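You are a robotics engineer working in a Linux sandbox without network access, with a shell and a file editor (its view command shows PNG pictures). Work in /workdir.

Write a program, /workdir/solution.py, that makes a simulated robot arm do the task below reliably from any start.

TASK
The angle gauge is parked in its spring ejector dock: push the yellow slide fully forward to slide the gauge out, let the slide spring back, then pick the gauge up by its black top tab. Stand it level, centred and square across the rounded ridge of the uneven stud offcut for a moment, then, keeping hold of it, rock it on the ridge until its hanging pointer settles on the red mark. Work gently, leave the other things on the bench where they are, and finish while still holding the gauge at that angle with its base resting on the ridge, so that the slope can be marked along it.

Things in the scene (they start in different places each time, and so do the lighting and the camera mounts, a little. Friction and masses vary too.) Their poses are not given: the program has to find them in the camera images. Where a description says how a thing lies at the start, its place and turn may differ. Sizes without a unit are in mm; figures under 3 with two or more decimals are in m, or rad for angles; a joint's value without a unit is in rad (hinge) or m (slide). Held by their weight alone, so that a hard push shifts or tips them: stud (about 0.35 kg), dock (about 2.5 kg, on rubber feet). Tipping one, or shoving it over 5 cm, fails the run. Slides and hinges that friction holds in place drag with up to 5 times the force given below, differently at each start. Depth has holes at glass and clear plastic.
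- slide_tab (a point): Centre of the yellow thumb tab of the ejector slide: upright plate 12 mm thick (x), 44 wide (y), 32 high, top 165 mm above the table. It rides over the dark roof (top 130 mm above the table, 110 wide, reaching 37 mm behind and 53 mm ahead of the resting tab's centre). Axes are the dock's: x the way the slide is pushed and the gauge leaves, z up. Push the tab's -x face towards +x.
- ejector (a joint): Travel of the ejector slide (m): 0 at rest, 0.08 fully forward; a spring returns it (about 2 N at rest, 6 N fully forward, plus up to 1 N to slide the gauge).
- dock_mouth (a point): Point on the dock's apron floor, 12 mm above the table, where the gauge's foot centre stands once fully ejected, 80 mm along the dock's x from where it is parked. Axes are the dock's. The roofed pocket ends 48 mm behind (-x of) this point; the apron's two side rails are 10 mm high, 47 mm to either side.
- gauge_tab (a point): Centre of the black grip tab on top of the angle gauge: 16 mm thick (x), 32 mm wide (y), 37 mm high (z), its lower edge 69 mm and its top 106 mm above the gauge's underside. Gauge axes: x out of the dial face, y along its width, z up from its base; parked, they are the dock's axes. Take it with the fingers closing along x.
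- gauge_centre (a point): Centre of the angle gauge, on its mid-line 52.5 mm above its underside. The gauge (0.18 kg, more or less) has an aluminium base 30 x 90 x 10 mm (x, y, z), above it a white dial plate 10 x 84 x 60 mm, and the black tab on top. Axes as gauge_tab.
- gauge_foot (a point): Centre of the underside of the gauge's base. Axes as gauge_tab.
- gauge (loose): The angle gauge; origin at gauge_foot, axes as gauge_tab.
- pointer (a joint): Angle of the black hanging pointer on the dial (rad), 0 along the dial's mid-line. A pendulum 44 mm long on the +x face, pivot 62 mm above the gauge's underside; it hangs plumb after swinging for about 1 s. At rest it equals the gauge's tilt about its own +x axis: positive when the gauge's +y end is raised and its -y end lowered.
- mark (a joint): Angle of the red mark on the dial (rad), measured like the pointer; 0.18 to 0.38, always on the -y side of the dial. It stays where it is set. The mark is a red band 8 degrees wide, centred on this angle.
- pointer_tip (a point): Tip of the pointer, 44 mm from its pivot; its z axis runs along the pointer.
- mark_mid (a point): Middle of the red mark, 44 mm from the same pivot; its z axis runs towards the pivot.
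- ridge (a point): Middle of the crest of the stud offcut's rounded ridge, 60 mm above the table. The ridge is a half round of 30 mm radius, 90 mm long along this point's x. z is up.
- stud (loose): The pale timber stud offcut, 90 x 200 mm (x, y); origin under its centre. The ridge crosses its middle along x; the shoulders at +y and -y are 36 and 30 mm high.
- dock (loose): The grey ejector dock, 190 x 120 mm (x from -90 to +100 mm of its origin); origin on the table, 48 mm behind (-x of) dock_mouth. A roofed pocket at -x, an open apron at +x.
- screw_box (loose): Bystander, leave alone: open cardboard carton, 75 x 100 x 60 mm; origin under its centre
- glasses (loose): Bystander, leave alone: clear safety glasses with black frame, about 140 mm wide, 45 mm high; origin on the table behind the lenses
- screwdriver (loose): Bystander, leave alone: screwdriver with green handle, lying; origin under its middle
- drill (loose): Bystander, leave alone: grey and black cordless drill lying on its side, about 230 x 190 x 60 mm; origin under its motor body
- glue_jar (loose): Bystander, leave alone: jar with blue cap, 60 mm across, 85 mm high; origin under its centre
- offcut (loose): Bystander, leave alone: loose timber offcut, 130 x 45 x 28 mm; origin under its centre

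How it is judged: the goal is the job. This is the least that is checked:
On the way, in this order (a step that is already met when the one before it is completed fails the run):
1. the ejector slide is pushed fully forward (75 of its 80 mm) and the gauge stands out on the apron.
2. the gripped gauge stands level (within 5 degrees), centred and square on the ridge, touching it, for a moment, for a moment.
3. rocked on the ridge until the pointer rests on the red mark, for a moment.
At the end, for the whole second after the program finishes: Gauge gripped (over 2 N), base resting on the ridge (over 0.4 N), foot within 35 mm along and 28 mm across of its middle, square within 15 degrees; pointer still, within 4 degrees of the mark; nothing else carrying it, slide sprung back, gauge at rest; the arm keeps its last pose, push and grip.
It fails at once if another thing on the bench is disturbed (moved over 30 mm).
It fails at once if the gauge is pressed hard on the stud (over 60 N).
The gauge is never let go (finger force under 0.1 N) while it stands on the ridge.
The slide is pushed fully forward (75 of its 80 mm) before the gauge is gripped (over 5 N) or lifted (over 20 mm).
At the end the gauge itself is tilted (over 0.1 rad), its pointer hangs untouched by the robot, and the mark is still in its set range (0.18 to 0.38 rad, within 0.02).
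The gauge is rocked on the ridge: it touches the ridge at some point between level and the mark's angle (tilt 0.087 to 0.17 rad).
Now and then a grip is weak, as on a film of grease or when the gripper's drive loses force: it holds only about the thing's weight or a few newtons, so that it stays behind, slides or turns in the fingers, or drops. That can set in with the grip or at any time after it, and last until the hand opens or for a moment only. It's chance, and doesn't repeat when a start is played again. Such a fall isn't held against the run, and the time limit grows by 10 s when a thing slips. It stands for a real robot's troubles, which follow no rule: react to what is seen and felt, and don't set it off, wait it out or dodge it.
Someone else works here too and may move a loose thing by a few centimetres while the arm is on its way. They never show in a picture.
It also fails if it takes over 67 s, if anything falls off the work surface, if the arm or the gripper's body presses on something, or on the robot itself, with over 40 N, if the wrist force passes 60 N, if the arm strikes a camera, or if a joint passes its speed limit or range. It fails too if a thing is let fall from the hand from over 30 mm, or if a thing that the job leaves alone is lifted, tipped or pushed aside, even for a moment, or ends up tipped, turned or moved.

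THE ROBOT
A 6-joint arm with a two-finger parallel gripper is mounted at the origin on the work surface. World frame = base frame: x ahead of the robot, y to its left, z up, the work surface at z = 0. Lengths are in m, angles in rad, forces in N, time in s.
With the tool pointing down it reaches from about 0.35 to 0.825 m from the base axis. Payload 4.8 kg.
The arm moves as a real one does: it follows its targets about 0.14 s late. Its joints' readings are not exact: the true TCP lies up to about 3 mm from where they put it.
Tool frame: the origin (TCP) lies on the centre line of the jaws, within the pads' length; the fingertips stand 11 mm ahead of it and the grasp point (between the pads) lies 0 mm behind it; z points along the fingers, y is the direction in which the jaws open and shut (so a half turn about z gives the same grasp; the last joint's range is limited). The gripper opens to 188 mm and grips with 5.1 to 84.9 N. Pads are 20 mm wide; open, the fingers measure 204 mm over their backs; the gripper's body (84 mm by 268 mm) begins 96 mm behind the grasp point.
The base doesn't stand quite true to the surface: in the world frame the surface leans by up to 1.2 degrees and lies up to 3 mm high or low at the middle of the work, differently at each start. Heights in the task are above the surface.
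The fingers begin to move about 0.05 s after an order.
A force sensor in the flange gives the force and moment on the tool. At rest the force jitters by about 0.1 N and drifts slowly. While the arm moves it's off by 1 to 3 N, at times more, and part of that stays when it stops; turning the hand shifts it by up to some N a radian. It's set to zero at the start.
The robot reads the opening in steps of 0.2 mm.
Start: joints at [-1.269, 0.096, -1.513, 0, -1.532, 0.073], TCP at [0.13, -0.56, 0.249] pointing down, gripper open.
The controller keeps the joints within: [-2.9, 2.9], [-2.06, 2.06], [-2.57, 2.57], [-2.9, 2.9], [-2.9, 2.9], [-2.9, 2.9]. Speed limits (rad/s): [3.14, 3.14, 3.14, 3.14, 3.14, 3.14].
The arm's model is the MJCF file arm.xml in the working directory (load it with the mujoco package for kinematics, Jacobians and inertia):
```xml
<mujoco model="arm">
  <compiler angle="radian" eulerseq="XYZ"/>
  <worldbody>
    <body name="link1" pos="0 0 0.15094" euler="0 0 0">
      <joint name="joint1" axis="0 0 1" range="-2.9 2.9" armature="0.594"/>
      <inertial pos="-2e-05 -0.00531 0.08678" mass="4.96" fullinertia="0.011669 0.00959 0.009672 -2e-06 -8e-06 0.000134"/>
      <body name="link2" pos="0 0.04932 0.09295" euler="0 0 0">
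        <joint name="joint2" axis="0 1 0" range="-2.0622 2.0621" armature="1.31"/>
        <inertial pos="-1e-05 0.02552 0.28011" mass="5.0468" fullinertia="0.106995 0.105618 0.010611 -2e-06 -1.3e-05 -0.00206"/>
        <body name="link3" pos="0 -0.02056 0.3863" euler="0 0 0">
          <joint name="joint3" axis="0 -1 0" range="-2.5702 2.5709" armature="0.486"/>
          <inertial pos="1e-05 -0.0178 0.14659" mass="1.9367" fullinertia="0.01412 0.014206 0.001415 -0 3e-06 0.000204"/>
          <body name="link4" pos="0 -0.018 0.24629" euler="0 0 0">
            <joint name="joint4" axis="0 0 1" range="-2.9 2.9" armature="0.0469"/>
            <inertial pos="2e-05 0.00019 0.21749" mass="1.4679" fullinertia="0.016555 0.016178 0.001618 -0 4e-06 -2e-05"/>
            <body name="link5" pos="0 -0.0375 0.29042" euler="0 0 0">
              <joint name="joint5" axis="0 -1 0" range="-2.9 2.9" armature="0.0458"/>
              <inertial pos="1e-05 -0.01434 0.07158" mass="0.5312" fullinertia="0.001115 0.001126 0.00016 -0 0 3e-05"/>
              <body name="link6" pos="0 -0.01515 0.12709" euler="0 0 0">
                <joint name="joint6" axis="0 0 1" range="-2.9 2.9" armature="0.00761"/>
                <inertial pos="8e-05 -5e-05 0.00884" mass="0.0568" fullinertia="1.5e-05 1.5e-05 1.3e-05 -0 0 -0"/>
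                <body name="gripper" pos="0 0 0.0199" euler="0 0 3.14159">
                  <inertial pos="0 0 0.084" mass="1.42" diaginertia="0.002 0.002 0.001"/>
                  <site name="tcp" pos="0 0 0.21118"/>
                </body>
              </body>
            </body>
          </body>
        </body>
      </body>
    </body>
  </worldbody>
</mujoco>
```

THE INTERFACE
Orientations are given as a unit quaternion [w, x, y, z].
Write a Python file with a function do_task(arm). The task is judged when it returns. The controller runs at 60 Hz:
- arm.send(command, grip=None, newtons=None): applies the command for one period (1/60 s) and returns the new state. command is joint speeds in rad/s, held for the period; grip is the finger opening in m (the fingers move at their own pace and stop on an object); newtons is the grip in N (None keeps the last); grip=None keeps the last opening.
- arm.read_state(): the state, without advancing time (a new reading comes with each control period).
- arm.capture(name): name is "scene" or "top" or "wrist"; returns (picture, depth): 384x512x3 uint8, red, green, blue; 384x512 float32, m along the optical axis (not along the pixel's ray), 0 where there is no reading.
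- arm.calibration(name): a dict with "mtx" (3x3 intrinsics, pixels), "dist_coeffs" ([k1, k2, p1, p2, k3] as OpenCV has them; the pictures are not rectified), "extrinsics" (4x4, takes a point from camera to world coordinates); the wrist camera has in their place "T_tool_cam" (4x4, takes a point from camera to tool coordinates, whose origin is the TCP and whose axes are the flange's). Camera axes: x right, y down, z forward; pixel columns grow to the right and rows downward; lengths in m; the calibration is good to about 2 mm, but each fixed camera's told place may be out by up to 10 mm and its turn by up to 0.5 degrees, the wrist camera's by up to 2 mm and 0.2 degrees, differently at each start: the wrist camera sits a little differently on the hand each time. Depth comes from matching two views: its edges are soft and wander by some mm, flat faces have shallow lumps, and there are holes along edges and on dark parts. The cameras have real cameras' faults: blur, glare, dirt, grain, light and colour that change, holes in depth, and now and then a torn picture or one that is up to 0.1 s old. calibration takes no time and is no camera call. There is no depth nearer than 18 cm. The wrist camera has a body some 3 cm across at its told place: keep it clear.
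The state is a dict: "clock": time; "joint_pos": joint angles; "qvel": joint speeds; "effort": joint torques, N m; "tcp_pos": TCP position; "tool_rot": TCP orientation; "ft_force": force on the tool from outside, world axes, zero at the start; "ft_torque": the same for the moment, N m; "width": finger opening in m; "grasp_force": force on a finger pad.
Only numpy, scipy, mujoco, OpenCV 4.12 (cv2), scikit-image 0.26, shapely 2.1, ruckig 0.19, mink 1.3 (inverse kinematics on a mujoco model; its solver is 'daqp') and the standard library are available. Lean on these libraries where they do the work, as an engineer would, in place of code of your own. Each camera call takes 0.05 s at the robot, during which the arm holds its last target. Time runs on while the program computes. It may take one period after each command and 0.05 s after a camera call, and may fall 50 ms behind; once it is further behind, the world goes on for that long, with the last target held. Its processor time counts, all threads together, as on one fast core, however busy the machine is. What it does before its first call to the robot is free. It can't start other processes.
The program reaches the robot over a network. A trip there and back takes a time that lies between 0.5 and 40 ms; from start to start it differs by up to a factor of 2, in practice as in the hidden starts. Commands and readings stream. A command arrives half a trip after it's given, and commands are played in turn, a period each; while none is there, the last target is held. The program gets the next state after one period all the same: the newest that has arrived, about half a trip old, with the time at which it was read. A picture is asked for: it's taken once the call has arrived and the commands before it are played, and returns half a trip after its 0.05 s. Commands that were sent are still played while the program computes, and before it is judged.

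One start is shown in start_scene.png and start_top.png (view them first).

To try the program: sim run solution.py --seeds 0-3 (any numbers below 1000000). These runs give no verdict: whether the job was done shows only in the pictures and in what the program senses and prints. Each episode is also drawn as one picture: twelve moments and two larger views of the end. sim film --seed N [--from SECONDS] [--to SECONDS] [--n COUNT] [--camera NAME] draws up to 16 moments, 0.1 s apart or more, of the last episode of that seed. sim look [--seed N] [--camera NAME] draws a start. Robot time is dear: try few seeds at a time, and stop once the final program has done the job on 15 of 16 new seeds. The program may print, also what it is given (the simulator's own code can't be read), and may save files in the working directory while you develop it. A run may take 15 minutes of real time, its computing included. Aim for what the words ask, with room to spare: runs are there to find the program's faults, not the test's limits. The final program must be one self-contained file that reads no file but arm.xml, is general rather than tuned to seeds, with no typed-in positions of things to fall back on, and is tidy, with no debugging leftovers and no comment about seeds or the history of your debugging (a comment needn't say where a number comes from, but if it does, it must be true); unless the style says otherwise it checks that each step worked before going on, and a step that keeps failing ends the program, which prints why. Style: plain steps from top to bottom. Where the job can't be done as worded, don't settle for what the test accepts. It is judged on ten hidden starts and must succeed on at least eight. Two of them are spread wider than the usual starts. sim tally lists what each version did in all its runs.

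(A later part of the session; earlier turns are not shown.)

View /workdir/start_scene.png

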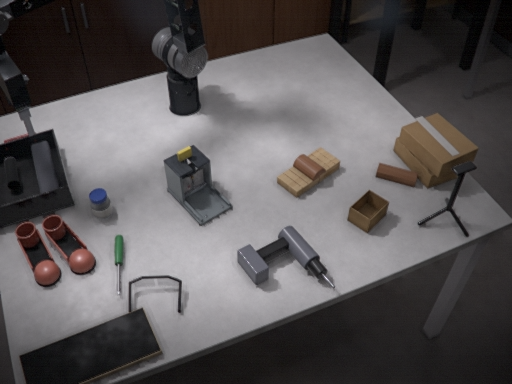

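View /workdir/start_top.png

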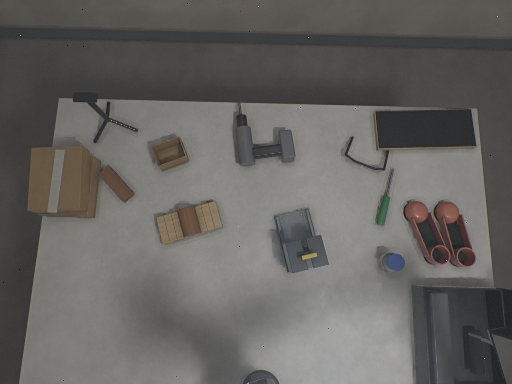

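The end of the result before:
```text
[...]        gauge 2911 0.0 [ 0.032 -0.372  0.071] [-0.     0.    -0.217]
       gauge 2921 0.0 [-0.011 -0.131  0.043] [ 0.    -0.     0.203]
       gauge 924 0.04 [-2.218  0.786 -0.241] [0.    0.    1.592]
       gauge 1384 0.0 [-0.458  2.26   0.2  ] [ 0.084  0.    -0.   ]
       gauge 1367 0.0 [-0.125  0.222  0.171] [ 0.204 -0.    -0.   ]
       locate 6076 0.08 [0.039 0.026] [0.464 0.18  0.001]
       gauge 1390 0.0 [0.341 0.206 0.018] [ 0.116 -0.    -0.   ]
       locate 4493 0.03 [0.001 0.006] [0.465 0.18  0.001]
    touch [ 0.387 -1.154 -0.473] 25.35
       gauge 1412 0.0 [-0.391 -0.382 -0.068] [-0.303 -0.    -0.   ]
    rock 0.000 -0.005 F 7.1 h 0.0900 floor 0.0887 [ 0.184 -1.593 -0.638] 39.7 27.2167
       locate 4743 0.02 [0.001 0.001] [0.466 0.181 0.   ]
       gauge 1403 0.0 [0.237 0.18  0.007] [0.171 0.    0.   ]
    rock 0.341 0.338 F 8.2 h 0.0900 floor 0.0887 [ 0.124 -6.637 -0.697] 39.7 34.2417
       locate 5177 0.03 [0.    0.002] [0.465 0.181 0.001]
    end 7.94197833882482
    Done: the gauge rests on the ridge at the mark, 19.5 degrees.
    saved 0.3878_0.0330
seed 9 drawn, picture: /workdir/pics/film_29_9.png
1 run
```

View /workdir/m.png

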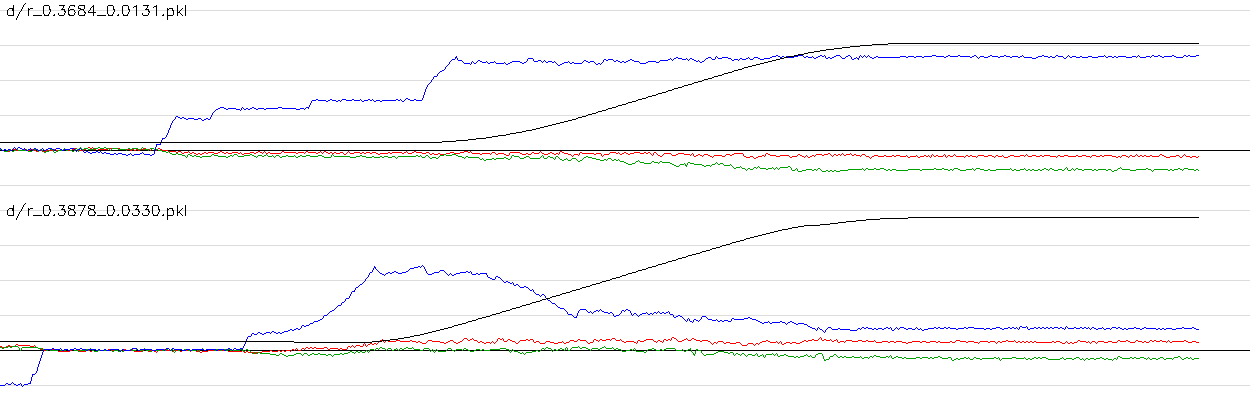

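```bash
cd /workdir; sim film --seed 9 --from 36 --to 36.5 --n 1 --camera scene; sim film --seed 9 --from 36 --to 36.5 --n 1 --camera xx; python -c "
import cv2,glob,os
f=max(glob.glob('pics/part*'),key=os.path.getmtime); print(f,cv2.imread(f).shape)"; cat solution.py
```

```text
picture: /workdir/pics/part_1_9.png
pics/part_1_9.png (450, 1200, 3)
"""Eject the angle gauge from its dock, stand it on the stud's ridge and rock it to the red mark.

Poses are 4x4 matrices in the world frame. Lengths are in m, except the boxes of the shapes (mm).
The steps of the job are at the end of the file, in the order in which do_task takes them.
"""
from collections import deque
from dataclasses import dataclass
from itertools import chain, product

import cv2
import mink
import mujoco
import numpy as np
import ruckig
from numpy.linalg import inv, norm
from scipy.optimize import least_squares
from scipy.spatial import KDTree
from scipy.spatial.transform import Rotation
from shapely import MultiPoint, box

cv2.setNumThreads(1)

DT = 1 / 60
GRIP_FORCE = 40.0      # N on the gauge's tab
GRIP_HEIGHT = 0.091    # grasp point above the gauge's underside
LOWEST_GRIP = 0.081    # any lower, and a fingertip would come near the pointer's hub
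REST_FORCE = 5.0       # N with which the gauge should rest on the ridge
SURE_FORCE = 3.0       # N that are surely contact, and not the sensor's drift
PIVOT_HEIGHT = 0.062   # the pointer's pivot above the gauge's underside
RIDGE_RADIUS = 0.030
RIDGE_HEIGHT = 0.060
HOVER = 0.015          # gauge's underside above the ridge before it is set down
TRIES = 4


class Failed(Exception):
    """The job cannot go on."""


class GaugeLost(Exception):
    """The gauge has to be found and gripped anew."""


@dataclass
class Scene:
    """What is known so far."""
    clutter: np.ndarray        # points on the other things on the bench
    dock: np.ndarray
    stud: np.ndarray
    gauge: np.ndarray = None   # where the gauge last was, when not held
    hold: np.ndarray = None    # the tool's pose in the frame of the held gauge
    mark: float = None

    def fixtures(self):
        return (DOCK, self.dock), (STUD, self.stud)


# ---------------------------------------------------------------- poses and shapes

def pose(position=(0, 0, 0), matrix=np.eye(3)):
    result = np.eye(4)
    result[:3, :3], result[:3, 3] = matrix, position
    return result


def shift(x=0.0, y=0.0, z=0.0):
    return pose((x, y, z))


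def turn(x=0.0, y=0.0, z=0.0):
    return pose(matrix=Rotation.from_rotvec((x, y, z)).as_matrix())


def apply(frame, points):
    return np.asarray(points) @ frame[:3, :3].T + frame[:3, 3]


def gap(a, b):
    """Distance and angle between two poses."""
    return norm(a[:3, 3] - b[:3, 3]), Rotation.from_matrix(a[:3, :3].T @ b[:3, :3]).magnitude()


def close(a, b, distance, degrees):
    apart, angle = gap(a, b)
    return apart < distance and angle < np.radians(degrees)


def between(a, b, share):
    swing = Rotation.from_matrix(b[:3, :3] @ a[:3, :3].T).as_rotvec()
    return pose(a[:3, 3] + share * (b[:3, 3] - a[:3, 3]),
                Rotation.from_rotvec(share * swing).as_matrix() @ a[:3, :3])


def heading(frame):
    return np.arctan2(frame[1, 0], frame[0, 0])


def tilt(gauge, support):
    """The gauge's tilt about its own x axis, which is what its pointer shows at rest."""
    up = gauge[:3, :3].T @ support[:3, 2]
    return np.arctan2(up[1], up[2])


DOWN = turn(x=np.pi)   # the tool pointing down, its camera on the +x side


class Shape:
    """A thing as a union of boxes, each given as (x0, x1, y0, y1, z0, z1) in mm."""

    def __init__(self, *boxes):
        limits = np.array(boxes, float).reshape(-1, 3, 2) / 1000
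        self.centres, self.halves = limits.mean(2), (limits[..., 1] - limits[..., 0]) / 2
        self.low, self.high = limits[..., 0].min(0), limits[..., 1].max(0)

    def distance(self, points):
        """Signed distance of points, given in the thing's frame, from its surface."""
        beyond = abs(points[:, None] - self.centres) - self.halves
        return (norm(np.maximum(beyond, 0), axis=2) + np.minimum(beyond.max(2), 0)).min(1)

    def distance_seen_from(self, eye, points):
        """Distance of points from the faces that are turned towards an eye."""
        offsets, towards = points[:, None] - self.centres, eye - self.centres
        beyond = np.maximum(abs(offsets) - self.halves, 0) ** 2
        squares = beyond.sum(2, keepdims=True) - beyond + (offsets - np.sign(towards) * self.halves) ** 2
        return np.sqrt(abs(squares[:, abs(towards) > self.halves].min(1)))

    def filling(self, steps):
        """A grid of points inside the thing."""
        axes = [np.arange(low + step / 2, high, step) for low, high, step in zip(self.low, self.high, steps)]
        points = np.stack(np.meshgrid(*axes), -1).reshape(-1, 3)
        return points[self.distance(points) < 0]

    def top(self, step):
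        """A grid of points on the thing as seen from above."""
        points = self.filling((step, step, 0.001))
        return points[self.distance(points + (0, 0, 0.001)) >= 0]


class StudShape(Shape):
    """The two shoulders, and the half-round ridge between them."""

    def __init__(self):
        super().__init__((-45, 45, -100, 0, 0, 30), (-45, 45, 0, 100, 0, 36))
        self.high[2] = RIDGE_HEIGHT

    def distance(self, points):
        radial = np.hypot(points[:, 1], points[:, 2] - RIDGE_HEIGHT + RIDGE_RADIUS) - RIDGE_RADIUS
        return np.minimum(super().distance(points), np.maximum(radial, abs(points[:, 0]) - 0.045))


def hand_shape(opening):
    """Fingers, body and camera of the gripper in the tool frame, for an opening in m."""
    half = opening * 500
    return Shape((-10, 10, half, half + 9, -40, 11), (-10, 10, -half - 9, -half, -40, 11),
                 (-14, 14, half, half + 20, -96, -35), (-14, 14, -half - 20, -half, -96, -35),
                 (-42, 42, -134, 134, -210, -96), (42, 88, -3, 33, -210, -172))


DOCK = Shape((-90, 100, -60, 60, 0, 12), (-90, 0, -55, 55, 0, 130), (-59, -47, -22, 22, 130, 165),
             (0, 100, 47, 55, 0, 22), (0, 100, -55, -47, 0, 22))
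GAUGE = Shape((-15, 15, -45, 45, 0, 10), (-5, 5, -42, 42, 10, 70), (-8, 8, -16, 16, 69, 106))
STUD = StudShape()
MOUTH = shift(0.048, 0, 0.012)   # where the ejected gauge stands, in the dock's frame
SLIDE_X = -0.053                 # middle of the resting slide tab, in the dock's frame
RESTING = (np.eye(4),                            # how the gauge can rest: upright,
           shift(z=0.015) @ turn(y=1.637),       # flat on the base's edge and the tab,
           shift(z=0.045) @ turn(x=1.62))        # or on its side
SUPPORTS = (0.0, 0.012, 0.033)                   # heights of the bench, the apron and the stud's shoulders

CELL = 0.005
SAMPLES = {DOCK: DOCK.top(CELL / 2), STUD: STUD.top(CELL / 2), GAUGE: GAUGE.filling([CELL] * 3)}


# ---------------------------------------------------------------- the robot

def ramp(speed, acceleration):
    """A jerk-limited run from 0 to 1, sampled once per control period."""
    wish = ruckig.InputParameter(1)
    wish.target_position = [1.0]
    wish.max_velocity, wish.max_acceleration = [speed], [acceleration]
    wish.max_jerk = [8 * acceleration]
    path = ruckig.Trajectory(1)
    ruckig.Ruckig(1).calculate(wish, path)
    return [path.at_time(min(t, path.duration))[0][0] for t in np.arange(DT, path.duration + DT, DT)]


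class Robot:
    """Moves the tool along straight lines and takes pictures."""

    def __init__(self, arm):
        self.model = mink.Configuration(mujoco.MjModel.from_xml_path("arm.xml"))
        self.task = mink.FrameTask("tcp", "site", position_cost=1.0, orientation_cost=1.0)
        self.arm = arm
        self.cameras = {name: Camera(arm.calibration(name)) for name in ("top", "wrist")}
        self.state = arm.read_state()
        self.forces = deque([self.state["ft_force"]], maxlen=6)
        self.adopt_readings()

    def adopt_readings(self):
        """Take the joints' readings as the targets to which further commands add."""
        self.joints = self.state["joint_pos"].copy()
        self.target = self.tool()

    def forward(self, joints):
        self.model.update(joints)
        return self.model.get_transform_frame_to_world("tcp", "site").as_matrix()

    def inverse(self, target, joints, rounds=2):
        self.model.update(joints)
        self.task.set_target(mink.SE3.from_matrix(target))
        for _ in range(rounds):
            self.model.integrate_inplace(mink.solve_ik(self.model, [self.task], 1.0, "daqp", 1e-6), 1.0)
        return self.model.q

    def tool(self):
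        return self.forward(self.state["joint_pos"])

    def force(self):
        return self.state["ft_force"]

    def steady_force(self):
        return np.median(self.forces, axis=0)

    def can_reach(self, *targets):
        """Whether the way through the targets keeps clear of joint limits and singular poses."""
        joints, start = self.joints, self.target
        for target in targets:
            for share in np.linspace(0.125, 1, 8):
                joints = self.inverse(between(start, target, share), joints, 3)
                if joints[2] > -0.5 or abs(joints[4]) < 0.3 or abs(joints[3:]).max() > 2.8:
                    return False
            if not close(self.forward(joints), target, 0.001, 0.5):
                return False
            start = target
        return True

    def step(self, target=None, **grip):
        speeds = np.zeros(6)
        if target is not None:
            speeds = (self.inverse(target, self.joints) - self.joints) / DT
            if abs(speeds).max() > 2.8 or not close(self.forward(self.joints + speeds * DT), target, 0.003, 1):
                raise Failed("the arm cannot follow the planned way")
            self.joints, self.target = self.joints + speeds * DT, target
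        self.state = self.arm.send(speeds, **grip)
        self.forces.append(self.force())

    def wait(self, seconds, **grip):
        for _ in range(round(seconds / DT)):
            self.step(**grip)

    def move(self, target, speed=0.4, acceleration=1.2, until=None):
        """Move in a straight line. Returns True if `until` ended the move early."""
        start = self.target
        distance, angle = np.maximum(gap(start, target), 1e-4)
        for share in ramp(min(speed / distance, 1.6 / angle), acceleration / max(distance, 0.3 * angle)):
            self.step(between(start, target, share))
            if until and until():
                return True
        return False

    def feel_towards(self, target, speed, newtons):
        """Move, but stop and ease off at a change of force. Returns True if something was met."""
        offset = self.steady_force()
        met = self.move(target, speed, until=lambda: norm(self.steady_force() - offset) > newtons)
        if met:
            self.move(self.tool(), acceleration=3.0)
        return met

    def rise_to(self, height):
        self.move(shift(z=max(0, height - self.target[2, 3])) @ self.target)

    def resting_force(self, seconds):
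        """Let the arm come to rest, then read the force."""
        self.wait(seconds)
        return self.steady_force()

    def look(self, name="wrist", settle=0.4):
        self.wait(settle)
        picture, depth = self.arm.capture(name)
        self.state = self.arm.read_state()
        camera, tool = self.cameras[name], self.tool()
        place = tool @ camera.mount if name == "wrist" else camera.mount
        view = View(camera, place, picture, depth)
        view.points = away_from(view.points, [(hand_shape(self.state["width"]), tool)], 0.002)
        return view


# ---------------------------------------------------------------- seeing

class Camera:
    def __init__(self, calibration):
        self.lens = calibration["mtx"], calibration["dist_coeffs"]
        self.mount = calibration["T_tool_cam" if "T_tool_cam" in calibration else "extrinsics"]
        pixels = np.dstack(np.meshgrid(np.arange(512.0), np.arange(384.0))).reshape(-1, 1, 2)
        rays = cv2.undistortPoints(pixels, *self.lens).reshape(384, 512, 2)
        self.rays = np.dstack([rays, np.ones((384, 512))])


class View:
    """One picture, and its depth as points in the world."""

    def __init__(self, camera, place, picture, depth):
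        self.camera, self.place, self.picture, self.depth = camera, place, picture, depth
        rows, columns = np.indices(depth.shape)
        used = (depth > 0) & ((rows + columns) % 2 == 0)
        self.points = apply(place, camera.rays[used] * depth[used, None])
        self.bench = fit_bench(self.points)

    def raised(self, height):
        """The points that lie more than a height above the bench."""
        return self.points[apply(inv(self.bench), self.points)[:, 2] > height]

    def on_bench(self, frame):
        """A pose with the same place and heading, set level on the bench."""
        return self.bench @ shift(*apply(inv(self.bench), frame[:3, 3])[:2]) @ turn(z=heading(frame))

    def project(self, points):
        """Pixel coordinates and depth of world points."""
        local = apply(inv(self.place), points)
        pixels = cv2.projectPoints(local, np.zeros(3), np.zeros(3), *self.camera.lens)[0][:, 0]
        return pixels.astype(np.float32), local[:, 2]

    def seen_through(self, shape, frame):
        """The share of a supposed thing that lies outside the picture, or has the background seen through it."""
        pixels, depth = self.project(apply(frame, SAMPLES[shape][::1 + len(SAMPLES[shape]) // 1000]))
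        seen = cv2.remap(self.depth, pixels[None], None, cv2.INTER_NEAREST, borderValue=9)[0]
        return np.mean(seen > depth + 0.006)


def near(points, shape, frame, margin):
    """Mask of the points that lie within a margin of a thing."""
    local = apply(inv(frame), points)
    mask = ((local > shape.low - margin) & (local < shape.high + margin)).all(1)
    mask[mask] = shape.distance(local[mask]) < margin
    return mask


def away_from(points, things, margin):
    """The points that lie on none of the things, given as (shape, pose)."""
    for shape, frame in things:
        points = points[~near(points, shape, frame, margin)]
    return points


def is_free(points, shape, frames, margin):
    """Whether a shape keeps a margin from all but a few stray points, in each of the poses."""
    return all(near(points, shape, frame, margin).sum() < 5 for frame in frames)


def fit_bench(points):
    """The work surface as a pose: z is its normal, the origin lies under the robot's base."""
    points = points[::11]
    points = points[(abs(points[:, 2]) < 0.04) & (norm(points[:, :2], axis=1) < 1.0)]
    if len(points) < 200:
        raise Failed("the camera does not see the work surface")
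    terms = np.c_[points[:, :2], np.ones(len(points))]
    plane = np.array([0, 0, np.median(points[:, 2])])
    for tolerance in (0.02, 0.012, 0.007, 0.005, 0.004):
        on = abs(terms @ plane - points[:, 2]) < tolerance
        plane = np.linalg.lstsq(terms[on], points[on, 2], rcond=None)[0]
    return shift(z=plane[2]) @ turn(x=plane[1], y=-plane[0])


def height_map(points, size):
    """Height per cell, on a square grid about the origin.

    Heights are given by their square root, so that low parts such as the dock's apron count too.
< truncated lines 370-579 >
...0, 0, RIDGE_HEIGHT - RIDGE_RADIUS))
        return (tool[:3, 3] - axis) @ (tool @ inv(self.scene.hold))[:3, 2] - RIDGE_RADIUS

    def step(self, motion=np.eye(4), give=None):
        """Aim a little above or below where the tool is, as the gauge presses too hard or too lightly.

        The floor under that aim only sinks while contact is in doubt, so that a gauge which slides
        in a weak grip is not pushed through the fingers.
        """
        if give is None:
            excess = self.force() - REST_FORCE
            give = excess * (0.00022 if excess > 0 else 0.0004)
        wanted = self.height(self.robot.tool()) + give
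        if self.force() < SURE_FORCE:
            self.floor = max(min(self.floor, wanted), LOWEST_GRIP)
        target = motion @ self.robot.target
        change = np.clip(max(wanted, self.floor) - self.height(target), -0.002, 0.002)
        self.robot.step(shift(*self.normal() * change) @ target)
        check_held(self.robot, self.scene)
        if self.force() > 30:
            raise Failed("the gauge presses too hard on the stud")

    def roll_to(self, angle):
        stud = self.scene.stud
        start = last = tilt(self.robot.tool() @ inv(self.scene.hold), stud)
        span = max(abs(angle - start), 1e-3)
        for share in ramp(0.09 / span, 0.06 / span):
            now = start + share * (angle - start)
            self.step(rolled(stud, now) @ inv(rolled(stud, last)))
            last = now

    def settle_at(self, angle):
        """Roll until the gauge is seen and felt resting at an angle. Returns whether it is centred."""
        for _ in range(TRIES + 1):
            self.roll_to(angle)
            for _ in range(round(1.4 / DT)):
                self.step()
            view, gauge = see_held(self.robot, self.scene, settle=0)
            bears = self.force() > (SURE_FORCE if self.floor > LOWEST_GRIP else 1.0)
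            if abs(tilt(gauge, self.scene.stud) - angle) < np.radians(1.2) and bears:
                stud = locate(view, STUD, self.scene.stud)
                return close(gauge, rolled(self.scene.stud if stud is None else stud, angle), 0.015, 6)
        raise Failed("the gauge does not come to rest on the ridge at the wanted angle")


# ---------------------------------------------------------------- after a slip

def plan_standing_up(robot, scene, view):
    """A slanted hold on the fallen gauge, its width there, and a free place to stand it on."""
    gauge, back = scene.gauge, shift(z=-0.06)
    others = np.vstack([away_from(view.raised(0.008), [(GAUGE, gauge)], 0.008), scene.clutter,
                        *(apply(frame, SAMPLES[shape]) for shape, frame in scene.fixtures())])
    flat = abs(gauge[2, 0]) > abs(gauge[2, 1])
    up = np.sign(gauge[2, :2]) * (flat, not flat)
    grips = ((0.048, 0.084), (GRIP_HEIGHT, 0.032)) if flat else ((GRIP_HEIGHT, 0.016),)   # plate or tab
    spots = [view.on_bench(shift(*gauge[:3, 3])) @ shift(x, y) for x, y in
             sorted(product(np.arange(-0.25, 0.26, 0.05), repeat=2), key=norm)]
    spots = [spot for spot in spots
             if norm(spot[:2, 3]) > 0.37 and norm(others[:, :2] - spot[:2, 3], axis=1).min() > 0.065]
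    for (height, width), slant, flip in product(grips, (0.6, 0.35, 1.0), (0, np.pi)):
        hold = shift(z=height) @ turn(z=np.arctan2(up[1], up[0])) @ turn(y=np.pi / 2 - slant) @ DOWN @ turn(z=flip)
        too_low = max(0, 0.017 - (inv(view.bench) @ gauge @ hold)[2, 3])   # for the fingertips to clear the bench
        hold = inv(gauge) @ shift(z=too_low) @ gauge @ hold
        hand = hand_shape(width + 0.02)
        way = [shift(z=0.15) @ gauge @ hold, gauge @ hold @ back, gauge @ hold]
        if not (is_free(others, hand, way, 0.003) and robot.can_reach(*way)):
            continue
        for spot, angle in product(spots[:8], (0, 0.7, -0.7, 1.4, -1.4)):
            place = spot @ turn(z=np.arctan2(spot[1, 3], spot[0, 3]) + angle)
            onward = [shift(z=0.15) @ place @ hold, place @ hold, place @ hold @ back]
            if is_free(others, hand, onward, 0.01) and robot.can_reach(way[0], *onward):
                return hold, width, place
    raise Failed("the gauge has fallen where the hand cannot stand it up")


def stand_up(robot, scene, view):
    """Take the fallen gauge with the hand slanted, and set it upright on the bench."""
    scene.hold, width, place = plan_standing_up(robot, scene, view)
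    grasp = scene.gauge @ scene.hold
    robot.step(grip=width + 0.02)
    robot.move(shift(z=0.15) @ grasp)
    robot.move(grasp @ shift(z=-0.06))
    robot.move(grasp @ shift(z=-0.025), speed=0.1)
    robot.wait(0.2)
    robot.feel_towards(grasp, speed=0.03, newtons=6)
    close_fingers(robot, width)
    for gauge in (shift(z=0.15) @ scene.gauge, shift(z=0.15) @ place, shift(z=0.045) @ place):
        carry(robot, scene, gauge)
    robot.wait(0.3)
    robot.feel_towards(shift(z=-0.01) @ place @ scene.hold, speed=0.03, newtons=3)
    scene.gauge = place


def find_gauge_again(robot, scene):
    """Let go, look for the gauge, and stand it up if it has fallen over."""
    for _ in range(TRIES):
        robot.wait(0.3, grip=max(0.05, robot.state["width"] + 0.02))
        robot.move(robot.target @ shift(z=-0.05), speed=0.15)
        robot.rise_to(0.2)
        x, y = scene.gauge[:2, 3]
        robot.step(grip=0.18)
        robot.move(turn(z=np.arctan2(y, x)) @ shift(np.clip(np.hypot(x, y), 0.4, 0.75), 0, 0.22) @ DOWN)
        view = robot.look()
        for name, shape in (("dock", DOCK), ("stud", STUD)):
            found = locate(view, shape, getattr(scene, name))
            if found is not None:
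                setattr(scene, name, found)
        gauge = locate_gauge(view, scene, scene.gauge, anyhow=True)
        if gauge is None:
            continue
        scene.gauge = gauge
        if gauge[2, 2] > 0.95:
            return
        scene.mark = None   # reading the dial again makes sure that its front was not taken for its back
        try:
            stand_up(robot, scene, view)
        except GaugeLost as trouble:
            print(f"Standing the gauge up: {trouble}.")
    raise Failed("the gauge cannot be found, or stood up again")


# ---------------------------------------------------------------- the steps of the job

def survey(robot):
    """Find the dock and the stud roughly, with the top camera."""
    for _ in range(TRIES):
        view = robot.look("top", settle=0)
        ahead = view.bench @ shift(x=0.55)   # the middle of the arm's reach
        dock = search(view.points, DOCK, ahead, 0.42, range(-180, 180, 10))
        stud = search(view.points, STUD, ahead, 0.42, range(-90, 90, 6))
        if max(view.seen_through(DOCK, dock), view.seen_through(STUD, stud)) < 0.35:
            return Scene(away_from(view.raised(0.015), [(DOCK, dock), (STUD, stud)], 0.025), dock, stud)
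    raise Failed("the top camera does not find the dock and the stud")


def behind_slide(dock):
    return dock @ shift(-0.085, 0, 0.20) @ DOWN


def go_to_dock(robot, scene):
    """Close the fingers and hover behind the slide."""
    robot.step(grip=0.0, newtons=20)
    robot.move(shift(z=0.05) @ robot.target)
    robot.move(behind_slide(scene.dock), speed=0.6)
    robot.wait(0.4)
    robot.adopt_readings()   # the first readings were taken while the arm still sagged


def look_at_dock(robot, scene):
    """Follow the dock until it is seen where it was expected. Returns the last view."""
    for _ in range(TRIES + 1):
        robot.move(behind_slide(scene.dock))
        view = robot.look()
        found = locate(view, DOCK, scene.dock)
        if found is not None:
            expected, scene.dock = scene.dock, found
            if close(found, expected, 0.006, 3):
                return view
    raise Failed("the wrist camera does not find the dock")


def push_slide(robot, dock):
    """Push the slide to its stop with the closed fingers, then ease it back."""
    def at(travel):
        # The way dips a little, so that the fingers' friction holds the dock down and does not lift it.
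        return dock @ shift(SLIDE_X - 0.016 + travel, 0, 0.155 - 0.03 * travel) @ DOWN

    def pushing():
        return (offset - robot.force()) @ dock[:3, 0]

    if not robot.feel_towards(at(-0.016), speed=0.08, newtons=10):
        offset = robot.resting_force(0.3)
        robot.move(at(0.0), speed=0.03)
        if not robot.move(at(0.076), speed=0.06, acceleration=0.4, until=lambda: pushing() > 15):
            spring = (offset - robot.resting_force(0.3)) @ dock[:3, 0]
            robot.move(at(0.089), speed=0.008, until=lambda: pushing() > spring + 2)
        robot.move(at(-0.016), speed=0.12, acceleration=0.6)
    robot.move(behind_slide(dock))


def eject_gauge(robot, scene):
    """Slide the gauge out, and see that it stands on the apron and that the slide is back."""
    look_at_dock(robot, scene)
    for _ in range(TRIES - 1):
        push_slide(robot, scene.dock)
        view = look_at_dock(robot, scene)
        scene.gauge = locate_gauge(view, scene, scene.dock @ MOUTH)
        travel = slide_travel(view, scene.dock)
        is_out = scene.gauge is not None and (inv(scene.dock @ MOUTH) @ scene.gauge)[0, 3] > -0.004
        if is_out and travel is not None and travel < 0.008:
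            return
    raise Failed("the gauge does not come out, or the slide does not spring back")


def read_dial(robot, scene):
    """Look at the dial from the front until three pictures agree on the mark's angle."""
    robot.step(grip=0.12)
    robot.move(scene.gauge @ shift(0.02, 0, 0.19) @ DOWN)
    sideways = robot.cameras["wrist"].mount[1, 3]   # puts the camera straight before the pointer
    for lean in (0.5, 0.35, 0.2, 0.05):
        stance = scene.gauge @ shift(0.05, sideways, 0.11) @ turn(y=lean) @ DOWN
        if not (robot.can_reach(stance) and is_free(scene.clutter, hand_shape(0.12), [stance], 0.01)):
            continue
        robot.move(stance)
        angles = []
        for settle in (0.4, 0.05, 0.05, 0.05, 0.05):
            view = robot.look(settle=settle)
            gauge = locate_gauge(view, scene, scene.gauge)
            if gauge is None:
                continue
            scene.gauge = gauge
            angle = mark_angle(view, gauge)
            if angle is not None:
                angles.append(angle)
            if len(angles) >= 3 and np.sort(abs(angles - np.median(angles)))[2] < 0.02:
                scene.mark = np.clip(np.median(angles), 0.18, 0.38)
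                return
    raise GaugeLost("the red mark cannot be read on the dial")


def pick_up(robot, scene):
    """Grip the tab, see that the gauge comes along, and lift it to the height it is carried at."""
    robot.rise_to(0.19)
    for side in (1, -1):
        hold = shift(z=GRIP_HEIGHT) @ turn(z=side * np.pi / 2) @ DOWN
        way = scene.gauge @ shift(z=0.06), scene.gauge, rolled(scene.stud, 0), rolled(scene.stud, scene.mark)
        if robot.can_reach(*(place @ hold for place in way)):
            break
    else:
        raise Failed("the arm cannot reach both the gauge and the ridge")
    robot.step(grip=0.05)
    robot.move(scene.gauge @ shift(z=0.07) @ hold)
    gauge = locate_gauge(robot.look(), scene, scene.gauge)
    if gauge is None:
        raise GaugeLost("the gauge is not where it was")
    scene.gauge, scene.hold = gauge, hold
    robot.move(gauge @ shift(z=0.04) @ hold)
    if robot.feel_towards(gauge @ hold, speed=0.06, newtons=8):
        raise GaugeLost("the fingers met something on the way down")
    close_fingers(robot, 0.016)
    robot.move(gauge @ shift(z=0.012) @ hold, speed=0.06)
    see_held(robot, scene, settle=0.3)
    sits_well = close(scene.hold, hold, 0.008, 4) and scene.hold[2, 3] < GRIP_HEIGHT + 0.004
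    if sits_well and not grip_is_weak(robot):
        carry(robot, scene, shift(z=scene.stud[2, 3] + RIDGE_HEIGHT + HOVER - gauge[2, 3]) @ gauge)
        if not grip_is_weak(robot):
            return
    robot.feel_towards(gauge @ hold, speed=0.03, newtons=4)
    raise GaugeLost("the gauge did not come up firmly")


def carry_to_stud(robot, scene):
    """Bring the gauge over the ridge, round the dock's pocket if that is in the way."""
    goal = scene.stud @ shift(z=RIDGE_HEIGHT + HOVER)
    here, there = inv(scene.dock) @ robot.target @ inv(scene.hold), inv(scene.dock) @ goal
    corners = list(product((-0.025, 0.025), (-0.045, 0.045), (0,)))
    swept = MultiPoint(np.vstack([apply(here, corners), apply(there, corners)])[:, :2]).convex_hull
    if swept.distance(box(-0.09, -0.06, 0, 0.06)) < 0.015:
        carry(robot, scene, scene.dock @ shift(0.06, np.sign(there[1, 3]) * 0.13, here[2, 3]))
    carry(robot, scene, goal)


def stand_on_ridge(robot, scene):
    """Line the gauge up, lower it until the ridge is felt and hold it level there."""
    for _ in range(TRIES + 2):
        view, gauge = see_held(robot, scene, settle=0.4)
        stud = locate(view, STUD, scene.stud)
        if stud is None:
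            continue
        scene.stud, level = stud, rolled(stud, 0)
        height = (inv(level) @ gauge)[2, 3]   # less than HOVER if the gauge has slid down in the fingers
        if close(gauge, level @ shift(z=height), 0.010, 5):
            robot.move(level @ shift(z=min(height, 0.005)) @ scene.hold, speed=0.04, acceleration=0.4)
            offset = robot.resting_force(0.4)
            if robot.move(level @ shift(z=-0.007) @ scene.hold, speed=0.006,
                          until=lambda: (robot.force() - offset) @ level[:3, 2] > 1.5):
                contact = Contact(robot, scene, offset)
                if contact.settle_at(0.0):
                    return contact
        carry(robot, scene, level @ shift(z=HOVER))
    raise Failed("the gauge cannot be stood on the middle of the ridge")


def rock_to_mark(contact, scene):
    """Roll the gauge to the mark's angle and leave it bearing on the ridge."""
    if not contact.settle_at(scene.mark):
        raise Failed("the gauge has wandered off the middle of the ridge")
    contact.step(give=-0.0005)


def do_task(arm):
    robot = Robot(arm)
    try:
        scene = survey(robot)
        go_to_dock(robot, scene)
        eject_gauge(robot, scene)
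        for _ in range(TRIES):
            try:
                if scene.mark is None:
                    read_dial(robot, scene)
                pick_up(robot, scene)
                carry_to_stud(robot, scene)
                contact = stand_on_ridge(robot, scene)
                rock_to_mark(contact, scene)
                print(f"Done: the gauge rests on the ridge at the mark, {np.degrees(scene.mark):.1f} degrees.")
                return
            except GaugeLost as trouble:
                print(f"Looking for the gauge again: {trouble}.")
                find_gauge_again(robot, scene)
        raise Failed("the gauge was lost too often")
    except Failed as trouble:
        print(f"Stopped: {trouble}.")
refused: cameras: scene, top, wrist
```

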